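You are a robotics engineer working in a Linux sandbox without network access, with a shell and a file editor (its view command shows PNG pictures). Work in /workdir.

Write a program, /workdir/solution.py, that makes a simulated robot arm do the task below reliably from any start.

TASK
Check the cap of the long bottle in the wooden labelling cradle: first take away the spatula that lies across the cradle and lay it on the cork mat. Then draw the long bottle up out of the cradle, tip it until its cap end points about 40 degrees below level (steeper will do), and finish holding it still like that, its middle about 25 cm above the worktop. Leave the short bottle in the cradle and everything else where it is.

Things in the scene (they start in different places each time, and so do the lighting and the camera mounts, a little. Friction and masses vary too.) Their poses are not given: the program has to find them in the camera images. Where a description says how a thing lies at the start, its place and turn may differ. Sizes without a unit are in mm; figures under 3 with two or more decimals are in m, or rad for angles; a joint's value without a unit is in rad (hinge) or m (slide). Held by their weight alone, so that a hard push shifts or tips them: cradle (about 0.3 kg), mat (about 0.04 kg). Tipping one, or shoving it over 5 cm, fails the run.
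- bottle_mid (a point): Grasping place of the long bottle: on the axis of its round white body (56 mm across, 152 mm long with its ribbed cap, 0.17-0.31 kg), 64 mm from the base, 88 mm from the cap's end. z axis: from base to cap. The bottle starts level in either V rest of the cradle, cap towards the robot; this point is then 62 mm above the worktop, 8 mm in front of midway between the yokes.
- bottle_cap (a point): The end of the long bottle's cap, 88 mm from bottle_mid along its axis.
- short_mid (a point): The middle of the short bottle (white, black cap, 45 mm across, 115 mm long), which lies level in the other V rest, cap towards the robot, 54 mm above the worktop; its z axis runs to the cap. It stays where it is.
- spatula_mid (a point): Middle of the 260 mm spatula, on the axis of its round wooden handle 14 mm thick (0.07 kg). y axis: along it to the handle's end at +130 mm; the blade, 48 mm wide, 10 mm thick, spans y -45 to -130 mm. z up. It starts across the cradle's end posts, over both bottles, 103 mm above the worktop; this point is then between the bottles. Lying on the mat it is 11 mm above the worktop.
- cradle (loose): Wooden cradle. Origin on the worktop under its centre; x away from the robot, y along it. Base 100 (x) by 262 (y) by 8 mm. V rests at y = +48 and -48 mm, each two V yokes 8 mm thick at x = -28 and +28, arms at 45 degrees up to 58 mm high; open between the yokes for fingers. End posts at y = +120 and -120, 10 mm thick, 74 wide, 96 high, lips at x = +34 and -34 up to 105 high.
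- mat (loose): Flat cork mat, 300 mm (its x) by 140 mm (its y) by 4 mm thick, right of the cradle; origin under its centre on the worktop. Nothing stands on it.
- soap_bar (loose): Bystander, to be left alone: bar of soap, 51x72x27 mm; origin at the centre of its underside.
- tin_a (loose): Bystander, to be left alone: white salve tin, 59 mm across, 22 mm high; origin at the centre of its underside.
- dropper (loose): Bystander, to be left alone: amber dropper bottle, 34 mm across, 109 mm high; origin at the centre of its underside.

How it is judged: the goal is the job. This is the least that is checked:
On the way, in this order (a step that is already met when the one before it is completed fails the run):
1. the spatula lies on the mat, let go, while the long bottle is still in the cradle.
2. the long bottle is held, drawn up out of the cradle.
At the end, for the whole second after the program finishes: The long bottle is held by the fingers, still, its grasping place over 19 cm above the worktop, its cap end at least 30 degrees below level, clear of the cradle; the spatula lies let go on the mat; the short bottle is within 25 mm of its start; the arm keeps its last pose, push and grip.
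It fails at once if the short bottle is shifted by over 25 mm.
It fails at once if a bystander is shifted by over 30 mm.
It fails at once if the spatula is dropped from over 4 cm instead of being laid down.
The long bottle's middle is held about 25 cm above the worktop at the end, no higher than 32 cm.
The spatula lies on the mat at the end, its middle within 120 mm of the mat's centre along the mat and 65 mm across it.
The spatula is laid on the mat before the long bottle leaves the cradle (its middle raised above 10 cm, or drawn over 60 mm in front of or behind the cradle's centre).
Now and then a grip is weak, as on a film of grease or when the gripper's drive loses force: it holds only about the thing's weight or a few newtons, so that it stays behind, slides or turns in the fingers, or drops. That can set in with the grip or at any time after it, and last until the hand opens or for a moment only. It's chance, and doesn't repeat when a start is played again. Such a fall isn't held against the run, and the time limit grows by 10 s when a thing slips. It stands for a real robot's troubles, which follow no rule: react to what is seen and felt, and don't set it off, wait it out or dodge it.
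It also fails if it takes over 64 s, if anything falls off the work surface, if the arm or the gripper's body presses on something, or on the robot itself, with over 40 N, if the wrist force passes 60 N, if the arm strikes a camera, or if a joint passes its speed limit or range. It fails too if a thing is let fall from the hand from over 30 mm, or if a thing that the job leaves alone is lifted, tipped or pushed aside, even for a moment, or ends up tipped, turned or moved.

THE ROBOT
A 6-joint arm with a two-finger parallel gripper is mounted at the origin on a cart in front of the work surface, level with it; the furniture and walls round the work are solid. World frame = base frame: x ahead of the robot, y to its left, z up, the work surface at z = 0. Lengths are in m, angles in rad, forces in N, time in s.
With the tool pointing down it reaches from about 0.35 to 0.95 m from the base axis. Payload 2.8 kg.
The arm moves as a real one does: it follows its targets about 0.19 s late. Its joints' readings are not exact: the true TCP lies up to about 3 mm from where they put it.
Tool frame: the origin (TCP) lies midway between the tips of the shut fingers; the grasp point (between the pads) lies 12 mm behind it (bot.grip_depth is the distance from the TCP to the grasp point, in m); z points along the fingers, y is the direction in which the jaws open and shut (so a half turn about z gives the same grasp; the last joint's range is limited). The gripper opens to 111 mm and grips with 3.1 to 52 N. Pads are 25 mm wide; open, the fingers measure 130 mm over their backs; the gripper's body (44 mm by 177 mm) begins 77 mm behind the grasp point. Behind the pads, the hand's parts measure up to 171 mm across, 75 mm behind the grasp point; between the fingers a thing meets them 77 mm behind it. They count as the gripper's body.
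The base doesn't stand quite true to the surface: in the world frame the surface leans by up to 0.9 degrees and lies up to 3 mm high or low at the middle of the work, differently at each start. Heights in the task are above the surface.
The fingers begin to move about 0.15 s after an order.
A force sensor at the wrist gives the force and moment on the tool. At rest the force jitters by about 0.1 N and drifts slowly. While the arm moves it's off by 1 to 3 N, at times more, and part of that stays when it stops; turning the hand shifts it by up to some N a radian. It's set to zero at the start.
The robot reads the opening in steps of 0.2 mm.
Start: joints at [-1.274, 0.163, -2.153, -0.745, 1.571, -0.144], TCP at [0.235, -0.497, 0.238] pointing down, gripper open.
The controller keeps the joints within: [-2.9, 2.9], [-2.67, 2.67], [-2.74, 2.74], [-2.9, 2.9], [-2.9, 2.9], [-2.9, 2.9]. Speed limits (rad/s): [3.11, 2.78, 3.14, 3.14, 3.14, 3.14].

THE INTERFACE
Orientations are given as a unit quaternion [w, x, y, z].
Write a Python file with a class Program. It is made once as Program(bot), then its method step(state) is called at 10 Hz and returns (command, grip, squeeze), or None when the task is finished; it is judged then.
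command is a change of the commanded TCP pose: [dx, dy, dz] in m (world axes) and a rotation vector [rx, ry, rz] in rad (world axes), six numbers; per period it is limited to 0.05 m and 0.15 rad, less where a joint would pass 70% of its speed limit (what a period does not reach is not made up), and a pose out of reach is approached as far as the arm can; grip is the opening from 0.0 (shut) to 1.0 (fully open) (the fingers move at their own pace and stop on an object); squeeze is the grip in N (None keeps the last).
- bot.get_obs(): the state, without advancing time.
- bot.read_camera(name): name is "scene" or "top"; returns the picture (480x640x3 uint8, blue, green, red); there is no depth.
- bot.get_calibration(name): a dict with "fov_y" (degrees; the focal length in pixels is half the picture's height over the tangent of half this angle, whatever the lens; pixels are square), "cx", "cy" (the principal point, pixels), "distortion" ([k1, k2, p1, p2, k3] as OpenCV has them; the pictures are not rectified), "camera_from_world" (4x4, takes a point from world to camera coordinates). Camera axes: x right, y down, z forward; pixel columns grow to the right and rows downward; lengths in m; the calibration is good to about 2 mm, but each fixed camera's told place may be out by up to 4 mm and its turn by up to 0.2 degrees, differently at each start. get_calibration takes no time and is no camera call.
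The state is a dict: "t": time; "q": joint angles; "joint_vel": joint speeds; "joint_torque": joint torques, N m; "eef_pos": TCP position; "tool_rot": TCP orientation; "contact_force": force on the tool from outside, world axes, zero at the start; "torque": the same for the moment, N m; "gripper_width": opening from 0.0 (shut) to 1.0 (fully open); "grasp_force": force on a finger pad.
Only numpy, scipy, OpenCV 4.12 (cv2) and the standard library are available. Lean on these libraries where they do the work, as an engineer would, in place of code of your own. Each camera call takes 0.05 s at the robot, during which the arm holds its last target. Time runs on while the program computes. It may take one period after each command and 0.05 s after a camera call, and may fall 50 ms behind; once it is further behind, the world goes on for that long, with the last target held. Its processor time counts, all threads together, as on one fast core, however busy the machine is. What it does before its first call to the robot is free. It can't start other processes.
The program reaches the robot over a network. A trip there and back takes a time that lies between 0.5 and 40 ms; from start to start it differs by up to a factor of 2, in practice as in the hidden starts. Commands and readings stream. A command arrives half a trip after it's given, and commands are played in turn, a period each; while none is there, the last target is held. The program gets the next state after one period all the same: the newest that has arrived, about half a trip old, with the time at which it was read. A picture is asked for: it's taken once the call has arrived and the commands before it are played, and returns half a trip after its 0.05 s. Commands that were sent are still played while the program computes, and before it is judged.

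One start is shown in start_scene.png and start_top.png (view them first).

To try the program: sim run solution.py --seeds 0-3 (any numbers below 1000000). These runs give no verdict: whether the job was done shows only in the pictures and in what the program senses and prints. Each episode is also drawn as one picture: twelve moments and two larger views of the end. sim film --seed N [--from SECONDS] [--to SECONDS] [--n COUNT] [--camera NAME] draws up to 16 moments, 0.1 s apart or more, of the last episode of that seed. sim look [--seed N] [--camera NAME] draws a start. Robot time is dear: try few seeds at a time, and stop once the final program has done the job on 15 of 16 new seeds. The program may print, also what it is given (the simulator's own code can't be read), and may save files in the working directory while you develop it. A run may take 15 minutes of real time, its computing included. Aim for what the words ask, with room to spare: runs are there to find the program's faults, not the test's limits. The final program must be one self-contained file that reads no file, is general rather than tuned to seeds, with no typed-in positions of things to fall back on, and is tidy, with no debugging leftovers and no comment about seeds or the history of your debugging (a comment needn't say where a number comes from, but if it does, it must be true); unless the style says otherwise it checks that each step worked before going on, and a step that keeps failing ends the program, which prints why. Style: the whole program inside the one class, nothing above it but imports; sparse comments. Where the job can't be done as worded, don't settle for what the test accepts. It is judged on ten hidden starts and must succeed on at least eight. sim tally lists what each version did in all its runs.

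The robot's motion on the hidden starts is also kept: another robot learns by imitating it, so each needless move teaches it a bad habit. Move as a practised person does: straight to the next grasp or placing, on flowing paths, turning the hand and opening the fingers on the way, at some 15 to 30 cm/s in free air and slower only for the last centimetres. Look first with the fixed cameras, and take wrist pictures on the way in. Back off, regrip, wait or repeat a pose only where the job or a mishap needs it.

View /workdir/start_scene.png

View /workdir/start_top.png

```bash
cd /workdir; ls -la; sim --help; sim run --help; sim look --help; sim film --help; nproc; python3 -V
```

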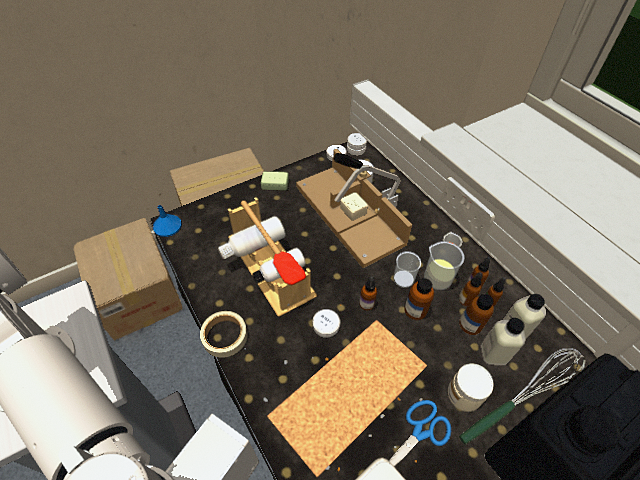

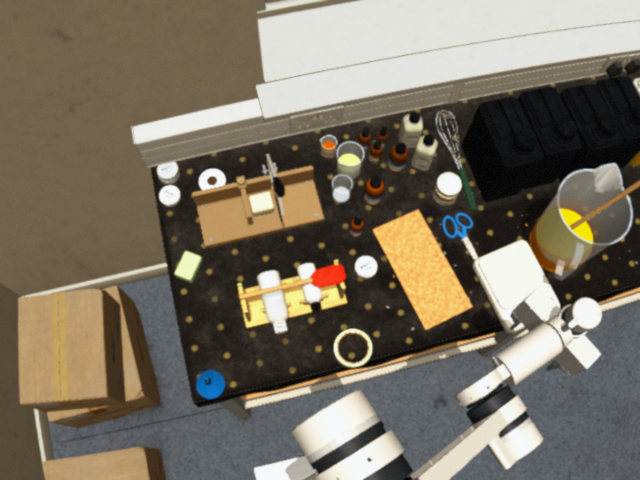

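```text
total 1044
drwxr-xr-x  3 agent agent   4096 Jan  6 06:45 .
drwxr-xr-x 23 root  root    4096 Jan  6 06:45 ..
drwxr-xr-x  2 agent agent   4096 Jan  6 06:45 pics
-rw-r--r--  1 agent agent 578047 Jan  1  1970 start_scene.png
-rw-r--r--  1 agent agent 472160 Jan  1  1970 start_top.png
usage: sim [-h] {run,look,film,tally} ...

positional arguments:
  {run,look,film,tally}

options:
  -h, --help            show this help message and exit
usage: sim run [-h] [--seeds SEEDS] [--film] program

positional arguments:
  program

options:
  -h, --help     show this help message and exit
  --seeds SEEDS
  --film
usage: sim look [-h] [--seed SEED] [--camera CAMERA]

options:
  -h, --help       show this help message and exit
  --seed SEED
  --camera CAMERA
usage: sim film [-h] [--seed SEED] [--from START] [--to STOP] [--n N]
                [--camera CAMERA]

options:
  -h, --help       show this help message and exit
  --seed SEED
  --from START
  --to STOP
  --n N
  --camera CAMERA
4
Python 3.13.15
```

```bash
cd /workdir; ls pics; for s in 0 1 2; do sim look --seed $s; done; sim look --seed 1 --camera top; ls -la pics; sim tally; python3 -c "import cv2,scipy,numpy;print(cv2.__version__,scipy.__version__,numpy.__version__)"; pip list 2>/dev/null
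```

```text
picture: /workdir/pics/look_1.png
picture: /workdir/pics/look_2.png
picture: /workdir/pics/look_3.png
picture: /workdir/pics/look_4.png
total 2148
drwxr-xr-x 2 agent agent   4096 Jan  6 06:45 .
drwxr-xr-x 3 agent agent   4096 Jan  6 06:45 ..
-rw-r--r-- 1 agent agent 558774 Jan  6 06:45 look_1.png
-rw-r--r-- 1 agent agent 568545 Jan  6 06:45 look_2.png
-rw-r--r-- 1 agent agent 578560 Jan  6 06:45 look_3.png
-rw-r--r-- 1 agent agent 476007 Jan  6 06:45 look_4.png
no runs yet
4.12.0 1.16.1 2.3.5
```

```bash
cd /workdir; mkdir -p data; cat > grab.py <<'E'
import numpy as np, cv2, pickle, hashlib, time
class Program:
    def __init__(s,bot): s.bot=bot
    def step(s,st):
        d={'st':st,'gd':s.bot.grip_depth}
        for c in ('scene','top'):
            d[c]=s.bot.read_camera(c); d[c+'_cal']=s.bot.get_calibration(c)
        h=hashlib.md5(repr(d['top_cal']).encode()).hexdigest()[:6]
        pickle.dump(d,open('/workdir/data/%s.pkl'%h,'wb'))
        print('ID',h)
        return None
E
time sim run grab.py --seeds 0-11; ls data pics
```

```text
seed 0: ran (1.46 s)
  peaks (forces smoothed over 0.04 s; joint_speed as a share of its limit): {'wrist_N': 0.02, 'joint_speed': 0.0}
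  printed:
    ID fdcd7e
seed 1: ran (1.47 s)
  peaks (forces smoothed over 0.04 s; joint_speed as a share of its limit): {'wrist_N': 0.02, 'joint_speed': 0.0}
  printed:
    ID 2d49ef
seed 2: ran (1.47 s)
  peaks (forces smoothed over 0.04 s; joint_speed as a share of its limit): {'wrist_N': 0.01, 'joint_speed': 0.0}
  printed:
    ID 9e06d1
seed 3: ran (1.44 s)
  peaks (forces smoothed over 0.04 s; joint_speed as a share of its limit): {'wrist_N': 0.02, 'joint_speed': 0.0}
  printed:
    ID f829d5
seed 4: ran (1.47 s)
  peaks (forces smoothed over 0.04 s; joint_speed as a share of its limit): {'wrist_N': 0.02, 'joint_speed': 0.0}
  printed:
    ID a42e87
seed 5: ran (1.46 s)
  peaks (forces smoothed over 0.04 s; joint_speed as a share of its limit): {'wrist_N': 0.01, 'joint_speed': 0.0}
  printed:
    ID ae07a6
seed 6: ran (1.46 s)
  peaks (forces smoothed over 0.04 s; joint_speed as a share of its limit): {'wrist_N': 0.01, 'joint_speed': 0.0}
  printed:
    ID 59bc5f
seed 7: ran (1.47 s)
  peaks (forces smoothed over 0.04 s; joint_speed as a share of its limit): {'wrist_N': 0.02, 'joint_speed': 0.0}
  printed:
    ID 47e0da
seed 8: ran (1.44 s)
  peaks (forces smoothed over 0.04 s; joint_speed as a share of its limit): {'wrist_N': 0.03, 'joint_speed': 0.0}
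  printed:
    ID d2fa02
seed 9: ran (1.47 s)
  peaks (forces smoothed over 0.04 s; joint_speed as a share of its limit): {'wrist_N': 0.02, 'joint_speed': 0.0}
  printed:
    ID 93e829
seed 10: ran (1.47 s)
  peaks (forces smoothed over 0.04 s; joint_speed as a share of its limit): {'wrist_N': 0.02, 'joint_speed': 0.0}
  printed:
    ID 33170b
seed 11: ran (1.45 s)
  peaks (forces smoothed over 0.04 s; joint_speed as a share of its limit): {'wrist_N': 0.01, 'joint_speed': 0.0}
  printed:
    ID e51ce6
12 run
data:
2d49ef.pkl
33170b.pkl
47e0da.pkl
59bc5f.pkl
93e829.pkl
9e06d1.pkl
a42e87.pkl
ae07a6.pkl
d2fa02.pkl
e51ce6.pkl
f829d5.pkl
fdcd7e.pkl

pics:
look_1.png
look_2.png
look_3.png
look_4.png

real	0m16.189s
user	0m0.026s
sys	0m0.004s
```

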